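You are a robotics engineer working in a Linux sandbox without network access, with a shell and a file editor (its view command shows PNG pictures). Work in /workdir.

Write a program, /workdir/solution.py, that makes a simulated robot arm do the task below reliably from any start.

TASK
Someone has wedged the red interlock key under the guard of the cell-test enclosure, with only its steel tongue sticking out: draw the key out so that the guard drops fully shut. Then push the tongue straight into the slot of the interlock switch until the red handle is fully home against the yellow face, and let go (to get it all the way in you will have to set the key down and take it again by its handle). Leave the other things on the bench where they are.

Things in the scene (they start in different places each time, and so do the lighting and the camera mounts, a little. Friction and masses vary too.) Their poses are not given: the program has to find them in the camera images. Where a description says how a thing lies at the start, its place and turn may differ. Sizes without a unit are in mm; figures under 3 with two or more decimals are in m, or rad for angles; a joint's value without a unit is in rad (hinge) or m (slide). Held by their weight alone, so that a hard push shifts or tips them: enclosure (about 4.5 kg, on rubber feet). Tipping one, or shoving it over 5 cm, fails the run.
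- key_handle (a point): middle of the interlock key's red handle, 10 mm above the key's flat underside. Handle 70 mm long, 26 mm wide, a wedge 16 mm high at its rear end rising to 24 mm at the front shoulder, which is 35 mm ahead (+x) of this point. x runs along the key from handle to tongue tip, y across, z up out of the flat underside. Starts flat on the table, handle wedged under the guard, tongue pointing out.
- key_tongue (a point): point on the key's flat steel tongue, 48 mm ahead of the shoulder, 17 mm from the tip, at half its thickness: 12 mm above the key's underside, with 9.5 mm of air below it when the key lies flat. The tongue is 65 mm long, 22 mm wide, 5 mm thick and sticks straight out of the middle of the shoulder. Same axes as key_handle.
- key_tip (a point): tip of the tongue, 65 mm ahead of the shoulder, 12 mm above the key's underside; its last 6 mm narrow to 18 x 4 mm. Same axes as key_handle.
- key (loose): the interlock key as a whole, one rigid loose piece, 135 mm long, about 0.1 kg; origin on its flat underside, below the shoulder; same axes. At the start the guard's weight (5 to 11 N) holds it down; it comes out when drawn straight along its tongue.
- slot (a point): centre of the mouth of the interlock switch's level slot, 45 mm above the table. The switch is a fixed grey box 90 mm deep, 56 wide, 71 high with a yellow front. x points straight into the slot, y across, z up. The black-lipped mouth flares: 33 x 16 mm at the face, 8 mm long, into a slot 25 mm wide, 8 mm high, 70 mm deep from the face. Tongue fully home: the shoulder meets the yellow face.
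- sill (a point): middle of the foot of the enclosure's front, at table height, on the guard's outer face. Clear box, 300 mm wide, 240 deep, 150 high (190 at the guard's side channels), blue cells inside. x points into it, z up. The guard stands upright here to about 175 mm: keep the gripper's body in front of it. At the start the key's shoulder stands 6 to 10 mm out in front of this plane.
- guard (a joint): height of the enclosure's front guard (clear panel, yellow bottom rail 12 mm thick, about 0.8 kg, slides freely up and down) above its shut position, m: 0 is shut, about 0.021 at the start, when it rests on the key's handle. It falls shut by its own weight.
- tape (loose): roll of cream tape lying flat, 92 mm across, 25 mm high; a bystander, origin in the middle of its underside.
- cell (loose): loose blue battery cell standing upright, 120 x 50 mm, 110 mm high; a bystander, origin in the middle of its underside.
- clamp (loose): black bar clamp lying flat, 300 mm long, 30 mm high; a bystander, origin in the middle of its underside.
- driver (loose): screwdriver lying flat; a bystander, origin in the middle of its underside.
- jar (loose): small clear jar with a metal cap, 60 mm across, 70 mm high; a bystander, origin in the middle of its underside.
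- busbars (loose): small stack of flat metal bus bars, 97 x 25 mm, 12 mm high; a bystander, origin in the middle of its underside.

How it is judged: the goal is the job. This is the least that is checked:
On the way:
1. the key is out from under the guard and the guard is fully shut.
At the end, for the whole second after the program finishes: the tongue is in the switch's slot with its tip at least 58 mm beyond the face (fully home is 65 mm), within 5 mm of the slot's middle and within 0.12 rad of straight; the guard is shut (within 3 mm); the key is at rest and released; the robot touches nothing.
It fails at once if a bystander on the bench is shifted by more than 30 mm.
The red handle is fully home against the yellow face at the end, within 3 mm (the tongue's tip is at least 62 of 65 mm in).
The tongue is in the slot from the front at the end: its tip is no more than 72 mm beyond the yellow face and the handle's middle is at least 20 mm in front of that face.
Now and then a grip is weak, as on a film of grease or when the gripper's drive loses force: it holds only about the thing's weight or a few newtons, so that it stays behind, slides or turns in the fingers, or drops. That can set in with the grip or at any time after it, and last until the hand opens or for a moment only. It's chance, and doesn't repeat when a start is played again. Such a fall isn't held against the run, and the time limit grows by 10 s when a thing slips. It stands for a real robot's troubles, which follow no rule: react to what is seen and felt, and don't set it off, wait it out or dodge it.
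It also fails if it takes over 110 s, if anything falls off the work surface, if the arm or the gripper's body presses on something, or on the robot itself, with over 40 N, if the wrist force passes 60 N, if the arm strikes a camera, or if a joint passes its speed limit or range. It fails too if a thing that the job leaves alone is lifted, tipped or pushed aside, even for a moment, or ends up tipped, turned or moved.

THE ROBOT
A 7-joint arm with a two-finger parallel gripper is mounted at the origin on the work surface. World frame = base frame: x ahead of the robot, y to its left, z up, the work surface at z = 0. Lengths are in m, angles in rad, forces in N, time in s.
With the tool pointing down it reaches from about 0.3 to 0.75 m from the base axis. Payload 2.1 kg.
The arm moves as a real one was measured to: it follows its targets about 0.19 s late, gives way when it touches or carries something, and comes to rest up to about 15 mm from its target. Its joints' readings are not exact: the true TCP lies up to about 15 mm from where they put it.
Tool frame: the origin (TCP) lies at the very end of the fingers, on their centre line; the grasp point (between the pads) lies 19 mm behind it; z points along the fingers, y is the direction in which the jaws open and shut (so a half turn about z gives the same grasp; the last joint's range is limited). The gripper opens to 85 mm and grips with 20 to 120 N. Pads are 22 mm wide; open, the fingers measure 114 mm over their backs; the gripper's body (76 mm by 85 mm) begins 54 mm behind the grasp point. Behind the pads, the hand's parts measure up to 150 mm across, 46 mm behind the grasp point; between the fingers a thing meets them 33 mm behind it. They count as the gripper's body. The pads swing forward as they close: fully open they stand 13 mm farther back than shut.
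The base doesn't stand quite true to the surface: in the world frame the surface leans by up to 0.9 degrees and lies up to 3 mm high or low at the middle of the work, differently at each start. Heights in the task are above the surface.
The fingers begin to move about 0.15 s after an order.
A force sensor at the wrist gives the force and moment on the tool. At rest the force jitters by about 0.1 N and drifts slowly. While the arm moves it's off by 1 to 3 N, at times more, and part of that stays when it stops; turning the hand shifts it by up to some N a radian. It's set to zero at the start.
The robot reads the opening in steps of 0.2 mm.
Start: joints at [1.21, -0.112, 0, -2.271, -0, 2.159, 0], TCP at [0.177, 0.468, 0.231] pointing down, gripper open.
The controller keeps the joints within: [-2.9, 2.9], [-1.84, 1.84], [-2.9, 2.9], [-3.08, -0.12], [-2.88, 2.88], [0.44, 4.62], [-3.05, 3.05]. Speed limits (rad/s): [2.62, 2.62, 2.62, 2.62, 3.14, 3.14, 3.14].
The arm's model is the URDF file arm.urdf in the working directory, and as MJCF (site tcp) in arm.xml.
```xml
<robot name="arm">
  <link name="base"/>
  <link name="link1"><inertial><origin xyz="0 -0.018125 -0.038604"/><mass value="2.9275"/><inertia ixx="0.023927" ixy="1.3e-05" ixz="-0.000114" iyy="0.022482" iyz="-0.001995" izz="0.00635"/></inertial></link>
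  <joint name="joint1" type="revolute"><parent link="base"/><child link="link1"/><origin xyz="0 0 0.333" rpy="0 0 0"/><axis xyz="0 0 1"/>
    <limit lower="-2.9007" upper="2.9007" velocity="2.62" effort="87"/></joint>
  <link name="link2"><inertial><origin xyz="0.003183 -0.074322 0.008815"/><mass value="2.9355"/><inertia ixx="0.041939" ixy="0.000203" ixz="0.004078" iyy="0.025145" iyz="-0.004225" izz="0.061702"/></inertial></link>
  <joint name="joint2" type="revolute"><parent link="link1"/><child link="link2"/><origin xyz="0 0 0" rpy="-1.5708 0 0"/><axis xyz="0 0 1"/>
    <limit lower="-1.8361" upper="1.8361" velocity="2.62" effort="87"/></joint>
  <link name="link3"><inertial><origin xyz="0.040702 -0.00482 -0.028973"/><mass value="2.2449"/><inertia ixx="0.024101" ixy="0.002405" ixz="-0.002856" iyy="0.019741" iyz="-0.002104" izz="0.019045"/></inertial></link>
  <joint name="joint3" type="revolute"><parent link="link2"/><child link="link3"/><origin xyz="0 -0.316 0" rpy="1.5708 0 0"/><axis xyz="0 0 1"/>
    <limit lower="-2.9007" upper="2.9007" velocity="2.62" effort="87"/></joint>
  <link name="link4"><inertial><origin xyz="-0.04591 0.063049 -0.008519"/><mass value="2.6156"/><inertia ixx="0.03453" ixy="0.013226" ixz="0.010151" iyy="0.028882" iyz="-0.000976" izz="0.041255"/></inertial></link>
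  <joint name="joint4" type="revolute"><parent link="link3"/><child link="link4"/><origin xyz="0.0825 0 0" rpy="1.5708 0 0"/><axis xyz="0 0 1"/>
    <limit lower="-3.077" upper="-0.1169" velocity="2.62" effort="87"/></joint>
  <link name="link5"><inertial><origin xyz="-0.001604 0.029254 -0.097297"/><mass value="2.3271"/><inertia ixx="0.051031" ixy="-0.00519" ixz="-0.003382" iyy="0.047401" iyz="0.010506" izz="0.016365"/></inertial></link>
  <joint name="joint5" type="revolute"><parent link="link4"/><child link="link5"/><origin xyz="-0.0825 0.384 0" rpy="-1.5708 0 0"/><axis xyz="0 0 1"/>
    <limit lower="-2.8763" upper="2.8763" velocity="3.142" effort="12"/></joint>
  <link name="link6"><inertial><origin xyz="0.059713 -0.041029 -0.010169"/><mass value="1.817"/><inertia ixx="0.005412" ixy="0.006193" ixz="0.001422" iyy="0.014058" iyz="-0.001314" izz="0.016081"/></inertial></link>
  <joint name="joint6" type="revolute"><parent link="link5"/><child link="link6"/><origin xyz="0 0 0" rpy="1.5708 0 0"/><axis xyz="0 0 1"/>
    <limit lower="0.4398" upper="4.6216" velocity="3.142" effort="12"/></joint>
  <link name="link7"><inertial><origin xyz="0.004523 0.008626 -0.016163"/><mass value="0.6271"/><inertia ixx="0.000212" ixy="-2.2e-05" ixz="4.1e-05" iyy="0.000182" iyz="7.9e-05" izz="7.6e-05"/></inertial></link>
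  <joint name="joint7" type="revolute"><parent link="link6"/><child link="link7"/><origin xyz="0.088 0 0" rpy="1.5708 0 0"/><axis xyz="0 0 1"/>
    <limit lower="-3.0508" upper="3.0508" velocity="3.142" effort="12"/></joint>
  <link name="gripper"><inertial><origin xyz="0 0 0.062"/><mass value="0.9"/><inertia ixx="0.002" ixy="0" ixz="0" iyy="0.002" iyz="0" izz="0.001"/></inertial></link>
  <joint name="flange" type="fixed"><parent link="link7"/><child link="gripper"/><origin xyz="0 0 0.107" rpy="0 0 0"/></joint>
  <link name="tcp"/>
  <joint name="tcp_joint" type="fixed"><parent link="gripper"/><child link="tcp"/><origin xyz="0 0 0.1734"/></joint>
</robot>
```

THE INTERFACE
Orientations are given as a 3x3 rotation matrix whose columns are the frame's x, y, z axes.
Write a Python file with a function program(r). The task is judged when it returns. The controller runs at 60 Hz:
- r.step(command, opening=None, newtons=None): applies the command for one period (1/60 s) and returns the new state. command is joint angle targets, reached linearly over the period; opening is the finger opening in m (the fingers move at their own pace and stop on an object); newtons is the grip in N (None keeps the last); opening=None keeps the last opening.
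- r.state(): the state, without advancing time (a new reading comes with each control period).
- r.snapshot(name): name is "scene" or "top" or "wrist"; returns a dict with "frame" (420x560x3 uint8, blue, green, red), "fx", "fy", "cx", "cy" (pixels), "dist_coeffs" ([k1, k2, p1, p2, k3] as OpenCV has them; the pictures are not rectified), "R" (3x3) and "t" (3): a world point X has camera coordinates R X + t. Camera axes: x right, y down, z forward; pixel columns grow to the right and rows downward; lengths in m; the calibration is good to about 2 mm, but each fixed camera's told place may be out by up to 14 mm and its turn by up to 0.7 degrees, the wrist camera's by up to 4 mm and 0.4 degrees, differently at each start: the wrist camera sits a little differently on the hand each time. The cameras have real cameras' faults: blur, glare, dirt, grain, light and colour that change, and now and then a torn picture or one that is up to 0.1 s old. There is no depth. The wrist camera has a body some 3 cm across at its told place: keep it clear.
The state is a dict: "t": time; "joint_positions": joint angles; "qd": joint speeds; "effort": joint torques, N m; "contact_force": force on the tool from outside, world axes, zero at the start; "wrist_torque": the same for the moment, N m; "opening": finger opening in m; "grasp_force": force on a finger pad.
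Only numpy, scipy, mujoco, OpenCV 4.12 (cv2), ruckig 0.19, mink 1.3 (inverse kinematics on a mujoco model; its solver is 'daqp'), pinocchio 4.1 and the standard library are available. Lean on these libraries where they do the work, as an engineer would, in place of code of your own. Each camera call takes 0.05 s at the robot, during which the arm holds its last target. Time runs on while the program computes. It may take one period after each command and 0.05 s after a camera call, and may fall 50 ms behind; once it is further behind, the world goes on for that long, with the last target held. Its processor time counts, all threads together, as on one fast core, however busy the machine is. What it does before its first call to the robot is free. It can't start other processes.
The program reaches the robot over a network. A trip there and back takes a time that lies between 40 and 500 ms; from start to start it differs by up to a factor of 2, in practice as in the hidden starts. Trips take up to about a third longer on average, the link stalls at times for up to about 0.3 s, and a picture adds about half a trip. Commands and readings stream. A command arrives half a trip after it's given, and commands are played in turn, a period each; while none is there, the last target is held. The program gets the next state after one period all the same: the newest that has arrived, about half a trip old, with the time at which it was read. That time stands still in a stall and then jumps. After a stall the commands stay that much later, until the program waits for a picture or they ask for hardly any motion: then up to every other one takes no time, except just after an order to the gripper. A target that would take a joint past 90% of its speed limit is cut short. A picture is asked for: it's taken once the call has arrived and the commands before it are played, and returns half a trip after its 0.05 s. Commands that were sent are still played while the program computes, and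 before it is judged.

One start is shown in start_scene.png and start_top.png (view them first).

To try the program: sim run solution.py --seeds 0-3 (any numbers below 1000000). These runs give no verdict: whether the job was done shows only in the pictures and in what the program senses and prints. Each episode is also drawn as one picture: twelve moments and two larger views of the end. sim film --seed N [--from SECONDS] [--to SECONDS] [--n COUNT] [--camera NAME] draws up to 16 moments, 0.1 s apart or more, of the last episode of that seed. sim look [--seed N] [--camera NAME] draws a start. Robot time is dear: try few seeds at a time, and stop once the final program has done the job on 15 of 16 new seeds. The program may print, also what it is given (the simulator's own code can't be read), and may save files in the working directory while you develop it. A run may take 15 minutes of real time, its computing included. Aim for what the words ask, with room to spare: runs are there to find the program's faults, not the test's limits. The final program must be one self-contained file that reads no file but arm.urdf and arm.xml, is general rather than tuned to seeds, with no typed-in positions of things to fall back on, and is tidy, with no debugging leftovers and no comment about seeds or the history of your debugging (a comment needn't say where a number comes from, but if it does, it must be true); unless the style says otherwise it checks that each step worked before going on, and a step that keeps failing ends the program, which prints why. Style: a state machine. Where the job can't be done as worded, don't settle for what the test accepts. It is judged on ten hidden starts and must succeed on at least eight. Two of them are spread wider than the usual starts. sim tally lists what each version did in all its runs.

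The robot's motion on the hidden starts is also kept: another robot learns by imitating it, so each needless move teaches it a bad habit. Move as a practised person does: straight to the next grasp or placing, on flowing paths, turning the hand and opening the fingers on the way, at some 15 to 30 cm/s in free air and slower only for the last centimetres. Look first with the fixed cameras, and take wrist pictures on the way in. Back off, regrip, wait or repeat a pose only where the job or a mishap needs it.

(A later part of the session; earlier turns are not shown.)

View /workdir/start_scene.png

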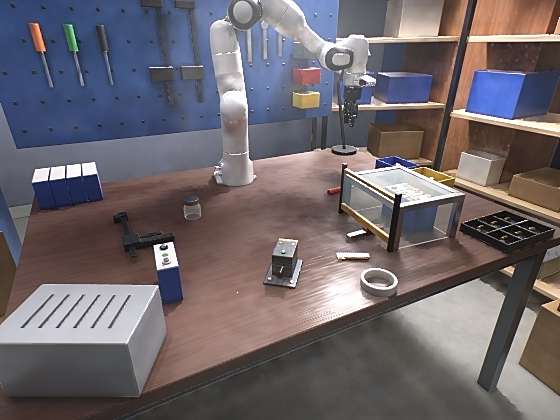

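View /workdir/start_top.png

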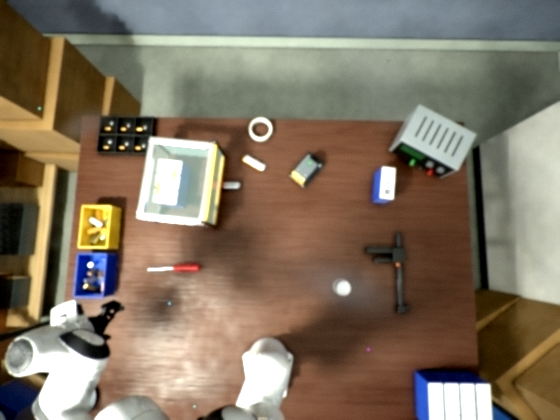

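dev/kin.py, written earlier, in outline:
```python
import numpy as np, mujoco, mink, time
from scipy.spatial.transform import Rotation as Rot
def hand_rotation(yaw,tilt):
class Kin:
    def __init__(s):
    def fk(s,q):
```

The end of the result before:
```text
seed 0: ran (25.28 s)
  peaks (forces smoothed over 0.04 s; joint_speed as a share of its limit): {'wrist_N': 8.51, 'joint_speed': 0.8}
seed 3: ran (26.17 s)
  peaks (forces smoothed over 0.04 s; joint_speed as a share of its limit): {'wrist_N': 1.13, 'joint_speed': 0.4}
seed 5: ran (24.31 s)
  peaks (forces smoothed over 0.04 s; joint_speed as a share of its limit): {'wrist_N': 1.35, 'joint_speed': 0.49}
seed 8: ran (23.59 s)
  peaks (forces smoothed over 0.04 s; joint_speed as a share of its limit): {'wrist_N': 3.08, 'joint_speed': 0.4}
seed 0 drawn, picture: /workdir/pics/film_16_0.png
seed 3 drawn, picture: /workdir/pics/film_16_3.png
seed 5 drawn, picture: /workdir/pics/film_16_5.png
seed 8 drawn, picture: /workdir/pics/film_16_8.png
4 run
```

```bash
cd /workdir; cat > dev/m4.py <<'E'
import pickle,glob,cv2,numpy as np,sys
sys.path.insert(0,'dev')
from kin import *
np.set_printoptions(precision=1,suppress=True,linewidth=170)
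k=Kin();rows=[]
for f in sorted(glob.glob('data/survey*')):
    log,shots=pickle.load(open(f,'rb'))
    rows.append(np.vstack([c['frame'] for n,c,s in shots if n in('key1','key2','sw0','sw1','sw2')]))
    print(f)
    for i in range(0,len(log),12):
        p,q,s=log[i]
        if f[-5] in '23':print(i,round(s['t'],2),p[:3]*1e3,(k.fk(s['joint_positions'])[0]-p[:3])*1e3,(s['joint_positions']-q)*1e3,s['contact_force'],round(s['opening']*1e3,1))
    for n,c,s in shots[1:]:
        P,R=k.fk(s['joint_positions']); print(n,R.T@(-c['R'].T@c['t']-P)*1e3)
cv2.imwrite('pics/z.png',np.hstack(rows))
E
python dev/m4.py
```

View /workdir/pics/z.png

View /workdir/pics/film_16_0.png

```text
data/survey_2.pkl
0 0.53 [176.7 468.2 232.1] [-0.  0.  0.] [ 0.  -1.2 -0.  -1.7  0.   2.2  0. ] [-0.  -0.1 -0.2] 85.4
12 0.76 [177.9 466.7 232.8] [-1.2  1.5 -0.7] [1.6 2.5 1.7 0.5 0.2 3.6 3.2] [-0.  0.  0.] 85.4
24 0.97 [184.5 458.5 236.5] [-7.8  9.7 -4.4] [10.4 22.  11.  12.2  1.8 11.4 20.6] [-0.  -0.2  0. ] 85.4
36 1.13 [199.7 440.1 244.6] [-23.   28.1 -12.5] [31.6 63.5 32.4 35.2  6.7 29.9 62.1] [ 0.1  0.  -0.1] 85.4
48 1.32 [225.2 410.4 257.2] [-48.5  57.8 -25.1] [ 68.9 123.   68.7  62.9  18.5  61.  135. ] [-0.2 -0.  -0.2] 85.4
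60 1.57 [261.  370.6 272.2] [-79.5  95.8 -39.6] [120.  184.  114.2  82.9  39.7 100.7 241.1] [-0.8  0.3 -0.4] 85.4
72 1.73 [304.8 324.6 285.3] [-112.7  136.5  -48.9] [177.4 216.1 166.2  83.4  66.6 130.2 361.7] [-0.3  1.1 -0.7] 85.4
84 1.93 [351.8 277.9 290.5] [-137.5  162.3  -44. ] [222.9 181.4 205.4  54.8  84.8 112.1 467.8] [ 0.5  0.9 -0.4] 85.4
96 2.12 [396.  236.6 282.4] [-148.4  168.5  -20.6] [248.6  84.6 221.2  17.7  70.4  41.1 543.5] [-1.1  0.7 -0.1] 85.4
108 2.33 [431.8 205.7 258.3] [-142.3  154.2   20. ] [250.9 -42.6 203.6   2.5  19.  -74.4 569.8] [-0.2  1.1  0.5] 85.4
120 2.58 [456.3 186.9 220.8] [-109.   110.8   70. ] [ 215.3 -168.9  133.5   19.   -65.2 -204.1  503.5] [-0.5 -0.2  0.9] 85.4
132 2.73 [470.  178.5 177.8] [-97.3  86.8 112.2] [ 216.3 -263.4   79.4   46.7 -148.7 -324.6  504.8] [ 0.1  0.6 -0.8] 85.4
144 2.95 [475.8 176.8 139.2] [-68.6  46.  141.4] [ 193.7 -325.2   -9.5   69.2 -231.7 -400.4  427.6] [-0.4  0.   1.4] 85.4
156 3.14 [477.5 177.6 113. ] [-37.7  17.  143. ] [ 176.4 -317.9  -86.3   76.5 -276.7 -387.   349.8] [-0.5 -0.5  1.2] 85.4
168 3.34 [477.8 178.3 101.6] [-17.    2.7 113.2] [ 159.4 -249.2 -130.8   58.6 -240.4 -300.5  251.3] [-0.7 -0.7  0.3] 85.4
180 4.38 [477.8 178.5 100. ] [-0.6 -1.9  1.6] [ 16.6   1.  -18.3  11.9 -23.9 -26.3  24.5] [-1.1  0.3  0.6] 85.4
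192 4.53 [477.8 178.5 100. ] [-0.6 -1.9  1.6] [ 40.5   1.6 -42.1  12.1 -18.9 -26.9  20.8] [-1.2  0.4  0.6] 85.4
204 4.77 [477.8 178.5 100. ] [-0.7 -1.7  1.6] [ 63.1   2.2 -64.1  12.3 -14.5 -27.3  17.7] [-1.3  0.2  0.5] 85.4
216 5.79 [477.8 178.7  99.3] [-0.7 -1.   1.9] [ 24.5   0.8 -26.3  12.3 -11.5 -27.3  15.3] [-1.1 -0.1  0.9] 85.4
228 5.97 [478.3 181.2  90.7] [-1.2 -3.5 10.5] [ 40.5 -21.3 -48.3  10.5 -19.1 -48.   17.9] [-1.2  0.1  0.8] 85.4
240 6.18 [479.2 186.3  73.4] [-2.1 -8.6 27.8] [ 53.4 -67.1 -73.7   4.8 -37.1 -88.1  25.1] [-1.3  0.1  0.7] 85.4
252 6.38 [480.  191.1  57.1] [ -2.9 -13.1  44.1] [  59.9 -111.5  -91.8   -3.1  -52.3 -124.7   30.9] [-1.2  0.1  0.6] 76.6
264 6.55 [480.4 193.2  50.3] [ -2.9 -14.1  50.5] [  58.2 -128.7  -93.    -7.   -55.2 -136.    30.9] [-1.5 -0.2  1. ] 52.9
276 6.79 [480.4 193.2  50. ] [ -1.9 -10.7  40.4] [  51.2 -103.5  -76.7   -7.1  -45.9 -106.5   27.7] [-1.3 -0.1  1.1] 50.0
288 6.99 [480.4 193.2  50. ] [-2.8 -5.7 21.8] [ 48.7 -58.6 -59.6  -6.9 -26.7 -62.   22.6] [-0.9  0.2  0.8] 50.0
300 7.19 [480.4 193.2  50. ] [-4.8 -3.   5.7] [ 46.3 -20.8 -46.9  -6.7 -14.  -28.3  17.9] [-1.1  0.5  0.6] 50.0
312 8.22 [481.7 193.2  50. ] [-5.1 -1.9  2. ] [ 17.3 -11.9 -17.3  -6.3  -9.8 -19.1  15.9] [-1.   0.2  0.7] 50.0
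324 8.42 [482.4 193.2  50. ] [-5.8 -1.8  2. ] [ 24.1 -13.3 -23.1  -8.4  -6.5 -18.5  14. ] [-0.8  0.3  0.6] 50.0
336 8.61 [482.4 193.2  50. ] [-5.8 -1.8  2.1] [ 29.9 -13.2 -28.7  -8.3  -3.6 -18.9  12. ] [-1.   0.2  0.7] 50.0
348 8.82 [482.4 193.2  50. ] [-5.5 -1.7  2.2] [ 33.1 -13.1 -31.8  -7.6  -1.  -19.2  10.1] [-1.2  0.4  0.3] 50.0
360 9.0 [483.7 193.2  50. ] [-5.5 -1.6  3. ] [ 33.1 -15.7 -31.7  -9.6   1.7 -17.7   8.9] [-1.2  0.   0.8] 50.0
372 9.22 [484.4 193.2  50. ] [-6.1 -1.4  3.1] [ 31.4 -17.1 -29.6 -11.3   4.1 -17.1   7.6] [-1.3 -0.2  0.8] 50.0
384 9.4 [484.4 193.2  50. ] [-6.1 -1.1  3.1] [ 30.4 -17.1 -28.4 -11.2   6.1 -17.3   6.2] [-1.1  0.   0.8] 50.0
396 9.62 [484.4 193.2  50. ] [-6.1 -1.   3.2] [ 29.  -17.  -27.  -11.    7.8 -17.5   4.9] [-1.2  0.   0.8] 50.0
408 9.8 [484.4 193.2  51.3] [-4.7 -0.8  2.3] [ 27.2 -12.4 -26.   -7.6  10.6 -14.6   2.7] [-1.1  0.1  0.7] 50.0
420 10.01 [484.4 193.2  52. ] [-4.2 -0.7  1.4] [ 25.4  -9.4 -24.4  -6.   12.6 -13.2   1.1] [-1.2 -0.1  0.9] 50.0
432 10.22 [484.4 193.2  52. ] [-4.3 -0.5  1.3] [ 24.1  -9.1 -22.9  -5.8  13.8 -13.4   0.2] [-1.3  0.1  1. ] 50.0
444 10.41 [484.4 193.2  52. ] [-4.3 -0.4  1.4] [ 23.5  -9.1 -22.2  -5.7  15.  -13.5  -0.6] [-1.4  0.   0.9] 50.0
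456 10.62 [484.4 193.2  53.3] [-3.5 -0.   0.6] [ 22.7  -5.9 -21.2  -4.   17.1 -10.5  -2.4] [-1.2  0.   1. ] 50.0
468 10.82 [484.4 193.2  54. ] [-3.4  0.1  0.1] [ 21.7  -4.2 -20.1  -3.6  18.6  -9.   -3.5] [-1.2 -0.1  0.9] 50.0
480 11.0 [484.4 193.2  54. ] [-3.4  0.2  0.1] [ 21.3  -4.2 -19.6  -3.6  19.4  -9.1  -4.1] [-1.   0.1  0.7] 50.0
492 11.22 [484.4 193.2  54. ] [-3.4  0.3  0.1] [ 20.5  -4.2 -18.8  -3.5  20.2  -9.2  -4.7] [-1.5  0.3  0.4] 50.0
504 11.36 [484.4 194.5  54. ] [-2.9 -0.8  0.5] [ 18.9  -5.2 -19.6  -3.8  21.4  -9.1  -8.1] [-1.4  0.1  0.8] 50.0
516 11.56 [484.4 195.2  54. ] [-2.5 -1.4  0.7] [ 17.4  -5.7 -19.4  -3.9  21.9  -9.1 -10.1] [-1.3  0.   0.9] 50.0
528 11.8 [484.4 195.2  54. ] [-2.5 -1.4  0.7] [ 16.4  -5.7 -18.5  -3.9  21.6  -9.1 -10.5] [-1.1  0.2  0.8] 50.0
540 12.0 [484.4 195.2  54. ] [-2.5 -1.3  0.7] [ 15.9  -5.7 -18.   -3.8  21.4  -9.2 -10.8] [-1.2  0.   0.7] 50.0
552 12.22 [484.4 196.5  54. ] [-2.7 -1.1  1. ] [ 14.9  -6.7 -16.7  -4.4  22.   -9.1 -14.1] [-1.4  0.4  0.8] 50.0
564 12.39 [484.4 197.2  54. ] [-2.7 -1.5  1.1] [ 14.6  -7.2 -16.9  -5.   22.4  -9.  -15.9] [-1.2  0.3  0.8] 50.0
576 12.62 [484.4 197.2  54. ] [-2.7 -1.6  1.1] [ 13.9  -7.1 -16.6  -5.   22.1  -9.1 -16.1] [-1.2  0.3  0.8] 50.0
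588 12.78 [484.4 197.2  54. ] [-2.6 -1.5  1.1] [ 13.9  -7.2 -16.3  -4.9  22.   -9.1 -16.3] [-1.3  0.2  0.9] 50.0
600 13.03 [484.4 197.2  54.3] [-2.7  0.1  1.1] [ 14.2  -6.5 -13.9  -4.1  22.7  -8.2 -17.3] [-1.1 -0.1  0.7] 50.0
612 13.17 [484.3 196.6  59.2] [-2.6  0.8 -3.8] [ 10.5   5.3  -9.2  -5.   36.    6.6 -28.7] [-1.1  0.2  1. ] 50.0
624 13.39 [484.5 191.   73.3] [ -2.9   6.4 -17.8] [  8.7  39.    2.3  -7.7  69.7  50.9 -36.5] [-0.9  0.1  0.9] 50.0
636 13.6 [487.2 168.   96. ] [ -5.5  29.4 -40.5] [ 32.1  94.8  21.  -11.3 113.4 126.9  32.4] [-1.3  0.   0.9] 50.0
648 13.81 [494.7 113.3 122.3] [-12.   84.2 -66.3] [ 98.4 157.7  57.7 -16.5 151.4 217.6 264.1] [-1.6 -0.   0.8] 50.0
660 13.97 [507.6  24.1 144.9] [-21.7 173.4 -86.1] [204.4 188.4 121.8 -42.9 172.  294.2 686.2] [-2.   0.4  1.2] 50.0
672 14.22 [523.7 -83.  156.7] [-34.6 270.1 -81. ] [ 778.3  111.  -276.3 -117.1  184.3  280.7 1164.9] [-1.4  1.1 -0. ] 50.0
684 14.38 [ 538.5 -180.3  154.6] [-44.2 340.8 -58.2] [1530.8 -151.  -948.4 -248.7  435.6  267.3 1339. ] [-2.1  0.7  0.8] 50.0
696 14.61 [ 548.6 -246.4  141. ] [-40.1 322.7 -11.6] [ 1592.9  -458.7 -1127.9  -368.2   644.2   246.8  1132.5] [-3.3  0.5  1.2] 50.0
708 14.79 [ 553.5 -277.8  122.9] [-33.1 261.6  26.2] [ 1458.3  -603.2 -1156.7  -403.3   736.7   226.7   821.9] [-3.9 -2.9  1.3] 50.0
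720 15.01 [ 554.9 -286.9  108.1] [-33.5 204.3  46.4] [1002.7 -608.8 -799.1 -380.1  678.1  174.1  568.4] [-6.9 -4.2  0.7] 50.0
732 15.22 [ 555.1 -288.   101.1] [-30.5 186.4  35.1] [ 571.4 -494.6 -361.3 -315.3  468.3  107.8  393. ] [-7.5 -2.6 -0.4] 50.0
744 15.38 [ 555.1 -288.1  100. ] [ -7.4 155.7  28.7] [ 282.7 -303.2  -70.5 -202.1  190.4   30.   222.3] [-5.1  1.9  0.8] 50.0
756 15.62 [ 555.1 -288.1  100. ] [-4.7  2.5 20.6] [-13.9 -62.3  20.7 -24.8  22.  -14.1  33.2] [ -6.5 -12.2   1.4] 50.0
768 15.82 [ 555.1 -288.1  100. ] [-11.2 -14.6  -0.3] [-50.9  15.5  21.2   2.1   4.1 -14.3  -9.1] [-8.2 -7.1 -0.9] 50.0
780 16.7 [ 555.1 -288.1  100. ] [ 0.1  6.4 -1.9] [ -7.9  17.8  16.3   4.3   3.9 -14.4  -6.8] [-7.7 -5.8  0. ] 50.0
792 16.94 [ 550.9 -287.   100. ] [ 4.2  5.4 -2. ] [  5.1  27.2  10.   21.9   2.1 -21.7  -6.8] [-7.9 -5.8  0. ] 50.0
804 17.1 [ 534.9 -283.   100. ] [20.2  1.4 -2. ] [ 57.6  61.3 -18.1  87.8  -3.4 -48.1  -6.8] [-7.6 -5.6  0.1] 50.0
816 17.32 [ 513.7 -277.7  100. ] [41.4 -3.9 -2. ] [134.7 101.7 -64.7 171.4  -6.9 -79.7  -6.8] [-7.8 -5.8 -0.2] 50.0
828 17.54 [ 499.5 -274.2  100. ] [55.6 -7.5 -1.8] [ 191.1  125.4 -101.6  225.1   -7.1  -98.8   -6.7] [-7.5 -5.7  0.1] 50.0
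840 17.73 [ 496.9 -273.6  100. ] [51.5 -9.2 -2.4] [ 188.1  117.8 -105.2  215.9   -7.   -98.7   -6.8] [-7.4 -5.6 -0.2] 50.0
852 17.91 [ 496.9 -273.6  100. ] [36.6 -6.9 -2.5] [135.4  91.6 -76.1 157.4  -7.  -77.1  -6.8] [-7.3 -5.4 -0.2] 50.0
864 18.13 [ 496.9 -273.6  100. ] [14.5 -3.2 -2. ] [ 54.3  53.1 -28.   74.1  -7.  -48.5  -6.7] [-8.5 -5.8  0. ] 50.0
876 19.07 [ 496.9 -273.6  100. ] [ 3.   0.2 -1.9] [ 18.7  27.2  -5.8  30.1  -7.  -34.4  -6.8] [-7.6 -6.   0.2] 50.0
888 19.31 [ 498.9 -274.1   96.1] [0.9 0.7 2. ] [ -2.5  23.5  15.9  23.7  -6.8 -41.3  -6.8] [-7.5 -6.   0.2] 50.0
900 19.48 [ 507.  -276.1   80.9] [-7.1  2.7 17.2] [-80.    4.9  94.3  -2.4  -4.3 -65.9  -8. ] [-7.6 -5.9 -0.1] 50.0
912 19.69 [ 517.6 -278.7   60.9] [-17.7   5.3  37.2] [-172.3  -27.8  186.3  -40.8    1.6  -94.1  -10.9] [-7.4 -6.1  0.3] 50.0
924 19.9 [ 524.6 -280.5   47.5] [-24.4   7.3  50.3] [-234.1  -48.6  247.6  -68.8   -2.  -111.1   -8.3] [-8.  -5.8  0.6] 26.2
936 20.1 [ 526.  -280.8   45. ] [-24.1   6.3  42.6] [-208.3  -52.3  212.9  -73.9   -3.6  -86.2   -7.2] [-7.6 -6.5  0.4] 26.1
948 20.31 [ 526.  -280.8   45. ] [-19.7   5.6  24.6] [-124.8  -45.3  124.4  -60.4   -4.1  -51.2   -6.9] [-7.8 -5.3 -0.1] 26.1
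960 20.49 [ 526.  -280.8   45. ] [-12.7   4.   12.5] [-60.2 -29.5  61.4 -36.   -4.3 -32.3  -6.8] [-8.  -5.9 -0.1] 26.1
972 21.43 [ 526.  -280.8   45. ] [-5.7  1.9  3.1] [-13.   -8.3  17.1  -7.7  -4.3 -23.7  -6.8] [-7.7 -5.7  0.2] 26.1
984 21.62 [ 528.7 -281.5   45. ] [-8.5  2.6  3.1] [-19.8 -14.4  19.9 -18.7  -3.9 -18.8  -6.8] [-7.8 -5.7  0.2] 26.1
996 21.82 [ 539.4 -284.2   45. ] [-19.2   5.3   3.1] [-44.9 -38.6  29.5 -61.8  -1.5   0.7  -6.7] [-7.8 -5.7  0.3] 26.1
1008 21.99 [ 553.6 -287.7   45. ] [-33.3   8.8   3.1] [ -76.1  -72.2   39.2 -120.4    3.5   27.8   -6.8] [-7.7 -5.8  0.3] 26.1
1020 22.15 [ 563. -290.   45.] [-42.3  10.9   3.3] [ -94.6  -95.7   43.  -159.6    8.1   46.9   -6.8] [-8.  -5.6 -0. ] 6.5
1032 22.41 [ 564.8 -290.5   45. ] [-37.7   9.6   4.5] [ -85.   -93.4   36.6 -150.2    9.    50.5   -6.8] [-8.  -5.7  0. ] 0.0
1044 22.62 [ 564.8 -290.5   45. ] [-22.7   7.6   5.4] [ -57.3  -70.7   23.8 -109.6    9.1   50.5   -6.8] [-7.8 -6.3  0.1] 0.0
1056 22.82 [ 564.8 -290.5   45. ] [-14.7   6.6   4.4] [-41.2 -51.8  17.4 -81.7   9.   44.1  -6.8] [-7.6 -5.2 -0.4] 0.0
key0 [ -84.3   12.2 -145.3]
key1 [ -84.9   12.7 -142. ]
key2 [ -85.1   12.9 -141.9]
sw0 [ -85.1   12.9 -141.8]
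sw1 [ -85.1   12.8 -141.8]
sw2 [ -85.1   12.8 -141.8]
sw3 [ -85.1   12.8 -141.7]
data/survey_3.pkl
0 0.59 [176.7 468.2 232.1] [0. 0. 0.] [-0.  -1.2 -0.  -1.7  0.   2.2  0.1] [-0.1  0.  -0. ] 85.4
12 0.79 [177.9 466.7 232.8] [-1.2  1.5 -0.7] [1.5 2.5 1.7 0.5 0.3 3.6 3.3] [-0.2  0.  -0. ] 85.4
24 0.97 [184.6 458.4 236.5] [-7.9  9.8 -4.4] [10.5 22.1 11.2 12.4  1.8 11.4 21.1] [ 0.1 -0.1  0.1] 85.4
36 1.15 [200.3 439.4 244.6] [-23.6  28.8 -12.5] [32.3 64.7 33.4 36.4  7.  29.8 65.4] [-0.2  0.1 -0. ] 85.4
48 1.37 [227.6 407.6 257.2] [-50.9  60.6 -25.1] [ 71.8 126.9  73.   66.9  20.   60.9 148.3] [-0.2 -0.1  0.2] 85.4
60 1.59 [267.5 363.1 272.2] [-88.5 104.2 -40. ] [130.3 192.6 129.7  89.8  44.9 101.2 279.9] [-0.7 -0.3  0.1] 85.4
72 1.78 [318.  309.1 285.3] [-129.   154.2  -50.3] [197.5 227.7 197.   89.2  77.6 134.6 444.4] [-0.3  0.3 -0.6] 85.4
84 1.98 [373.9 251.8 290.5] [-165.   194.   -47.1] [256.5 188.2 259.   49.8 100.3 122.1 610.5] [-0.1  0.4 -0.5] 85.4
96 2.16 [427.5 199.1 282.4] [-190.7  217.6  -26.8] [300.   75.8 301.4 -12.7  81.1  60.5 761.1] [-1.1  0.5 -0.4] 85.4
108 2.39 [471.7 158.  258.3] [-182.6  202.6   16.7] [ 301.7 -100.2  278.2  -70.     0.1  -54.7  810.6] [-1.6  0.4  1.5] 85.4
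120 2.56 [502.  131.8 220.8] [-168.6  180.2   65.7] [ 309.5 -251.9  220.4  -86.7 -109.1 -169.1  830.6] [-0.7  0.5  0.6] 85.4
132 2.78 [518.7 119.3 177.8] [-129.   122.2  111.4] [ 285.7 -368.    91.8  -76.8 -222.8 -268.1  715.3] [ 0.1 -1.1 -0.1] 85.4
144 2.98 [525.5 115.8 139.2] [-92.9  68.6 143.6] [ 271.6 -416.1  -35.8  -42.3 -302.7 -335.   581.9] [ 0.  -0.7  0.3] 85.4
156 3.17 [527.3 116.2 113. ] [-59.1  32.3 148.3] [ 257.2 -388.6 -130.5  -14.4 -316.2 -326.9  445.2] [-0.2 -0.2  0.2] 85.4
168 3.33 [527.5 116.9 101.6] [-36.1  12.4 128.6] [ 239.6 -314.9 -180.3   -0.9 -267.3 -278.9  319.8] [ 0.5 -1.3 -0.2] 85.4
180 4.46 [527.5 117.  100. ] [-3.8 -2.1  0.8] [ 17.5  -2.5 -18.2   2.7 -19.1 -21.6  21.7] [-0.8  0.   0. ] 85.4
192 4.64 [527.5 117.  100. ] [-3.8 -2.   0.7] [ 43.2  -1.2 -43.9   3.1 -10.1 -22.8  15.4] [-0.8  0.1  0.1] 85.4
204 4.89 [527.5 117.  100. ] [-3.8 -1.8  0.7] [ 67.9  -0.1 -68.1   3.5  -2.2 -23.9   9.8] [-0.4  0.3  0. ] 85.4
216 5.96 [527.5 117.2  99.3] [-3.5 -0.1  0.5] [ 26.3  -0.6 -27.1   3.9   4.1 -22.    5.2] [-0.3  0.  -0. ] 85.4
228 6.16 [527.5 119.8  90.7] [-3.6 -2.6  9.1] [ 44.2 -18.8 -51.    4.8   1.4 -42.2   4.1] [-0.1  0.1 -0.1] 85.4
240 6.33 [527.6 125.   73.4] [-3.7 -7.7 26.4] [ 58.4 -57.  -77.6   4.5  -9.6 -81.2   5.9] [-0.2  0.2  0. ] 85.4
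252 6.53 [527.7 129.9  57.1] [ -3.8 -12.5  42.7] [  68.8  -94.7  -99.7    1.8  -18.8 -117.1    7. ] [-0.4  0.3  0.1] 83.1
264 6.72 [527.7 131.9  50.3] [ -3.5 -13.4  49.5] [  66.7 -110.5 -100.9    0.1  -18.7 -130.     4.7] [-0.5  0.3  0.2] 57.7
276 6.9 [527.7 132.   50. ] [ -2.3 -11.1  45.3] [  60.6 -100.7  -89.6    0.3  -13.1 -115.9    0.7] [-0.3 -0.   0.1] 50.0
288 7.12 [527.7 132.   50. ] [-1.9 -6.4 26.6] [ 54.  -59.5 -68.8   0.6  -7.9 -73.3  -2.9] [ 0.1  0.2 -0.8] 50.0
300 7.32 [527.7 132.   50. ] [-3.2 -3.1  9.1] [ 51.8 -21.8 -55.5   0.8  -2.7 -38.9  -6.2] [-0.8  0.2 -0.7] 50.0
312 8.47 [529. 132.  50.] [-5.1 -1.2  1.2] [ 17.   -7.6 -18.1  -3.5   2.1 -20.3  -9.1] [-0.4 -0.1 -0.1] 50.0
324 8.65 [529.7 132.   50. ] [-5.8 -1.1  1.2] [ 24.3  -9.  -24.7  -5.8   6.2 -19.8 -11.8] [-0.4 -0.  -0.1] 50.0
336 8.84 [529.7 132.   50. ] [-5.8 -1.1  1.2] [ 30.7  -8.9 -30.9  -5.6   9.7 -20.2 -14.3] [-0.5  0.  -0.2] 50.0
348 9.02 [529.7 132.   50. ] [-5.8 -1.1  1.2] [ 36.1  -8.8 -36.1  -5.5  12.9 -20.6 -16.5] [-0.4 -0.  -0.2] 50.0
360 9.24 [531. 132.  50.] [-6.3 -0.8  1.8] [ 36.7 -11.6 -36.3  -8.4  16.3 -19.  -18.5] [-0.6  0.  -0.2] 50.0
372 9.43 [531.7 132.   50. ] [-6.3 -0.6  2.2] [ 35.  -13.  -34.7  -9.5  19.1 -18.4 -20.4] [-0.7  0.2 -0.2] 50.0
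384 9.66 [531.7 132.   50. ] [-6.4 -0.3  2.2] [ 32.4 -13.  -32.1  -9.4  21.6 -18.6 -22.1] [-0.5  0.1 -0.1] 50.0
396 9.86 [531.7 132.   50. ] [-6.5  0.1  2.2] [ 30.8 -13.  -30.4  -9.3  23.8 -18.9 -23.6] [-0.8  0.1 -0.2] 50.0
408 10.06 [531.7 132.   51.3] [-5.2  0.2  1.7] [ 28.7 -10.  -28.7  -6.9  26.6 -16.3 -25.8] [-0.6  0.4 -0. ] 50.0
420 10.23 [531.7 132.   52. ] [-4.7  0.4  1.4] [ 27.5  -8.5 -27.7  -5.8  28.7 -15.  -27.5] [-0.5 -0.1 -0.1] 50.0
432 10.46 [531.7 132.   52. ] [-4.8  0.7  1.4] [ 25.8  -8.5 -25.9  -5.7  30.3 -15.3 -28.6] [-0.8  0.  -0.1] 50.0
444 10.6 [531.7 132.   52. ] [-4.8  0.7  1.4] [ 25.7  -8.4 -25.8  -5.6  31.  -15.4 -29.6] [-0.6  0.2 -0.1] 50.0
456 10.88 [531.7 132.   53.3] [-4.1  0.7  0.5] [ 23.3  -5.5 -23.5  -4.2  30.2 -12.8 -31.1] [-0.5  0.  -0.1] 50.0
468 11.07 [531.7 132.   54. ] [-3.8  0.7  0. ] [ 22.2  -4.  -22.4  -3.6  29.9 -11.4 -31.4] [-0.5  0.1 -0.3] 50.0
480 11.28 [531.7 132.   54. ] [-3.9  0.7 -0. ] [ 21.7  -4.  -21.9  -3.6  29.7 -11.5 -31.2] [-0.6  0.2 -0.1] 50.0
492 11.43 [531.7 132.   54. ] [-3.9  0.7 -0. ] [ 21.5  -4.  -21.7  -3.6  29.5 -11.6 -31.1] [-0.5  0.2 -0.2] 50.0
504 11.67 [531.7 133.3  54. ] [-3.3 -0.5  0.4] [ 18.8  -4.6 -21.4  -3.3  28.6 -11.7 -32.6] [-0.5  0.2 -0.2] 50.0
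516 11.86 [531.7 134.   54. ] [-2.9 -1.1  0.7] [ 17.3  -4.9 -21.1  -2.9  28.2 -11.9 -33.4] [-0.5  0.  -0.3] 50.0
528 12.03 [531.7 134.   54. ] [-2.9 -1.2  0.7] [ 16.8  -4.9 -20.7  -2.9  28.  -11.9 -33.2] [-0.6  0.1 -0.2] 50.0
540 12.27 [531.7 134.   54. ] [-2.9 -1.2  0.7] [ 15.9  -4.9 -19.8  -2.9  27.4 -12.  -32.8] [-0.9  0.1 -0.2] 50.0
552 12.45 [531.7 135.3  54. ] [-3.  -1.5  0.8] [ 14.6  -5.5 -19.1  -3.5  27.2 -12.1 -33.2] [-0.5 -0.1 -0.1] 50.0
564 12.63 [531.7 136.   54. ] [-3.1 -1.1  0.9] [ 14.5  -5.8 -18.2  -3.6  26.9 -12.1 -32.5] [-0.5  0.3 -0.3] 50.0
576 12.87 [531.7 136.   54. ] [-3.1 -1.1  0.9] [ 14.1  -5.8 -17.8  -3.6  26.4 -12.2 -32.1] [-0.6  0.1 -0.2] 50.0
588 13.03 [531.7 136.   54. ] [-3.1 -1.2  0.9] [ 13.7  -5.8 -17.7  -3.5  26.2 -12.2 -31.9] [-0.5  0.  -0.4] 50.0
600 13.26 [531.7 136.   54.3] [-3.2  0.4  0.8] [ 13.9  -5.1 -15.1  -3.   25.9 -11.6 -29.1] [-0.7 -0.  -0.5] 50.0
612 13.45 [531.4 135.6  59.2] [-2.9  1.2 -4.1] [  9.8   6.3 -10.6  -2.4  36.8  -0.2 -38.8] [-0.5  0.1 -0.4] 50.0
624 13.66 [529.5 132.7  73.3] [ -1.    4.1 -18.1] [  1.9  41.1  -0.7   2.2  66.6  32.2 -56.7] [-0.5  0.3 -0.3] 50.0
636 13.8 [522.7 121.3  96. ] [  5.8  15.4 -40.8] [  2.8 106.5  11.4  22.  110.1  84.1 -46.2] [-0.7  0.1 -0.4] 50.0
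648 14.07 [507.3  94.9 122.3] [ 22.2  41.6 -66.6] [ 24.9 204.6  26.4  73.9 149.  140.6  47.5] [-1.1  0.3 -0.3] 50.0
660 14.28 [482.6  52.2 144.9] [ 50.5  83.4 -85. ] [ 66.7 319.5  55.  161.  168.2 183.1 248.5] [-0.4  0.4 -0.8] 50.0
672 14.47 [453.3   1.1 156.7] [ 80.  131.9 -81.9] [118.  398.3 101.7 255.8 170.9 167.3 506.7] [-0.4  0.6 -0.8] 50.0
684 14.68 [426.7 -45.3 154.6] [102.8 164.7 -54.2] [164.7 402.9 143.7 328.2 158.8  88.3 735.1] [-0.4 -0.3 -0.1] 50.0
696 14.83 [408.8 -76.7 141. ] [113.2 179.3 -23.6] [195.9 357.5 170.  356.3 151.8   8.5 857.7] [-0.9  0.4  0.1] 50.0
708 15.05 [400.3 -91.6 122.9] [100.2 149.1  15. ] [188.1 226.  146.6 314.5 108.9 -93.1 766.9] [-1.2 -0.1 -0.2] 50.0
720 15.24 [397.8 -96.  108.1] [75.8 99.5 43.4] [ 159.1   85.4   85.6  239.1   61.2 -158.5  569.7] [-2.  -0.2  0.4] 50.0
732 15.43 [397.5 -96.5 101.1] [44.5 52.2 51.5] [ 125.2  -15.1   14.2  156.3   19.3 -181.3  349.5] [-1.5 -0.3  0.5] 50.0
744 15.63 [397.5 -96.5 100. ] [18.1 20.8 42.2] [  97.2  -53.6  -40.5   90.3   -5.5 -164.2  172.7] [-0.7 -0.5  0.6] 50.0
756 15.87 [397.5 -96.5 100. ] [ 3.8  6.8 24.4] [ 79.  -49.5 -65.4  35.9 -11.8 -99.6  65.3] [-1.6 -0.2 -0.6] 50.0
768 16.02 [397.5 -96.5 100. ] [ 0.   3.7 14.3] [ 83.1 -34.  -79.3  18.4 -15.2 -64.6  40. ] [-1.8 -0.5 -0.7] 50.0
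780 17.2 [397.5 -96.5 100. ] [-1.3  0.5  2.4] [ 17.6  -0.9 -13.8  13.  -18.2 -31.2  24.5] [-1.5  0.5 -0.1] 50.0
792 17.36 [394.5 -93.5 100. ] [ 1.8 -2.5  2.4] [ 26.2   9.  -28.1  24.5 -20.  -32.6  20.2] [-1.5  0.3 -0.2] 50.0
804 17.57 [382.8 -81.8 100. ] [ 13.4 -14.2   2.4] [ 26.6  47.9 -50.4  68.1 -20.9 -37.3  -1.2] [-1.4  0.4 -0.2] 50.0
816 17.81 [367.3 -66.3 100. ] [ 28.9 -29.7   2.4] [ 19.5 100.5 -75.6 124.3 -25.2 -40.7 -29.9] [-1.5  0.4 -0.3] 50.0
828 18.01 [357. -56. 100.] [ 39.2 -39.8   2.4] [  8.  136.5 -87.1 160.7 -31.  -41.1 -48.7] [-1.4  0.1 -0.1] 50.0
840 18.22 [355.1 -54.1 100. ] [ 37.6 -37.2  -0.6] [  1.1 142.7 -75.4 157.7 -32.4 -38.4 -51.8] [-0.4 -0.7  0.2] 50.0
852 18.4 [355.1 -54.1 100. ] [ 27.4 -25.8  -4.9] [  2.3 125.  -54.5 124.5 -28.3 -31.5 -44.7] [-1.5 -0.1 -0.5] 50.0
864 18.59 [355.1 -54.1 100. ] [ 13.5 -12.4  -5.5] [  3.8  83.  -28.4  76.5 -24.7 -28.6 -23. ] [-1.2  0.7 -0.1] 50.0
876 19.68 [355.1 -54.1 100. ] [ 1.2 -3.2 -1.8] [  5.1  26.7 -10.7  28.4 -18.3 -28.4  -7.8] [-1.3  0.  -0.1] 50.0
888 19.88 [356.6 -55.6  96.1] [-0.3 -1.7  2.2] [  7.9   8.9  -9.9  25.2 -18.2 -42.9  -4.3] [-1.3 -0.  -0.3] 50.0
900 20.05 [362.4 -61.4  80.9] [-6.1  4.2 17.3] [ 15.2 -59.8  -3.7  10.6 -17.  -97.    8.1] [-1.3 -0.1 -0.2] 50.0
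912 20.23 [370.2 -69.2  60.9] [-13.8  11.9  37.4] [  24.3 -150.9    3.7  -13.2  -18.4 -164.3   25.8] [-1.3  0.1 -0.2] 50.0
924 20.45 [375.3 -74.3  47.5] [-18.8  17.   50.7] [  31.8 -211.4    6.3  -32.1  -21.6 -205.    39. ] [-1.5 -0.2 -0.4] 32.9
936 20.68 [376.3 -75.3  45. ] [-17.5  17.5  51.2] [  35.1 -217.1    3.9  -41.4  -22.5 -188.6   41.7] [-1.9  0.1  0.4] 26.1
948 20.79 [376.3 -75.3  45. ] [-15.   15.7  45.4] [  34.1 -194.9    0.9  -42.3  -22.7 -158.    41.8] [-1.4 -0.2 -0.3] 26.1
960 21.08 [376.3 -75.3  45. ] [-11.1   9.3  19.6] [ 22.5 -97.   -3.  -35.7 -22.8 -64.8  39.9] [-2.1  0.2 -0.2] 26.1
972 22.18 [376.3 -75.3  45. ] [-3.9  2.   1.3] [ 11.7  -8.8  -7.1  -0.3 -22.9 -23.4  28.5] [-1.3  0.3 -0. ] 26.1
984 22.38 [378.3 -77.3  45. ] [-5.9  4.   1.2] [ 15.8 -14.3  -7.2  -7.7 -23.2 -21.5  32.8] [-1.5  0.2 -0.1] 26.1
996 22.57 [386.1 -85.1  45. ] [-13.7  11.8   1.3] [ 25.8 -35.5  -2.1 -36.7 -24.3 -13.8  48.9] [-1.2  0.2 -0.2] 26.1
1008 22.77 [396.4 -95.4  45. ] [-24.   22.1   1.3] [ 38.7 -63.6   3.8 -75.7 -26.5  -2.8  69.7] [-1.2  0.2 -0.2] 26.1
1020 22.97 [ 403.3 -102.3   45. ] [-30.7  28.6   1.4] [  48.2  -82.2    5.5 -101.8  -28.1    5.1   82.3] [-1.2  0.2 -0.2] 7.8
1032 23.18 [ 404.6 -103.6   45. ] [-28.3  26.7   2.7] [ 46.6 -82.2   3.  -98.1 -27.9   6.6  77.3] [-1.4  0.5  0.4] 0.0
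1044 23.38 [ 404.6 -103.6   45. ] [-18.8  18.5   4.1] [ 34.7 -64.2  -0.1 -71.4 -26.4   6.6  60.3] [-1.2  0.1 -0.1] 0.0
1056 23.57 [ 404.6 -103.6   45. ] [-8.3  9.   4. ] [ 23.1 -37.8  -5.6 -38.2 -24.    6.6  41.5] [-1.2  0.1 -0.6] 0.0
key0 [ -84.4   12.5 -143.8]
key1 [ -84.8   12.8 -142.4]
key2 [ -85.1   12.8 -142. ]
sw0 [ -85.    12.9 -141.6]
sw1 [ -85.2   12.6 -141.8]
sw2 [ -84.9   13.1 -141.8]
sw3 [ -84.9   13.2 -141.8]
data/survey_5.pkl
key0 [ -85.3   12.1 -143.1]
key1 [ -84.7   12.5 -142.4]
key2 [ -85.1   12.8 -141.8]
sw0 [ -85.1   12.8 -141.8]
sw1 [ -85.2   12.5 -141.8]
sw2 [ -85.1   12.8 -141.8]
sw3 [ -85.1   12.8 -141.8]
data/survey_8.pkl
key0 [ -84.8   11.7 -144. ]
key1 [ -84.9   12.7 -142.4]
key2 [ -85.2   12.8 -142. ]
sw0 [ -85.1   12.8 -141.9]
sw1 [ -85.1   12.8 -141.8]
sw2 [ -85.    12.9 -141.8]
sw3 [ -85.1   12.8 -141.8]
```

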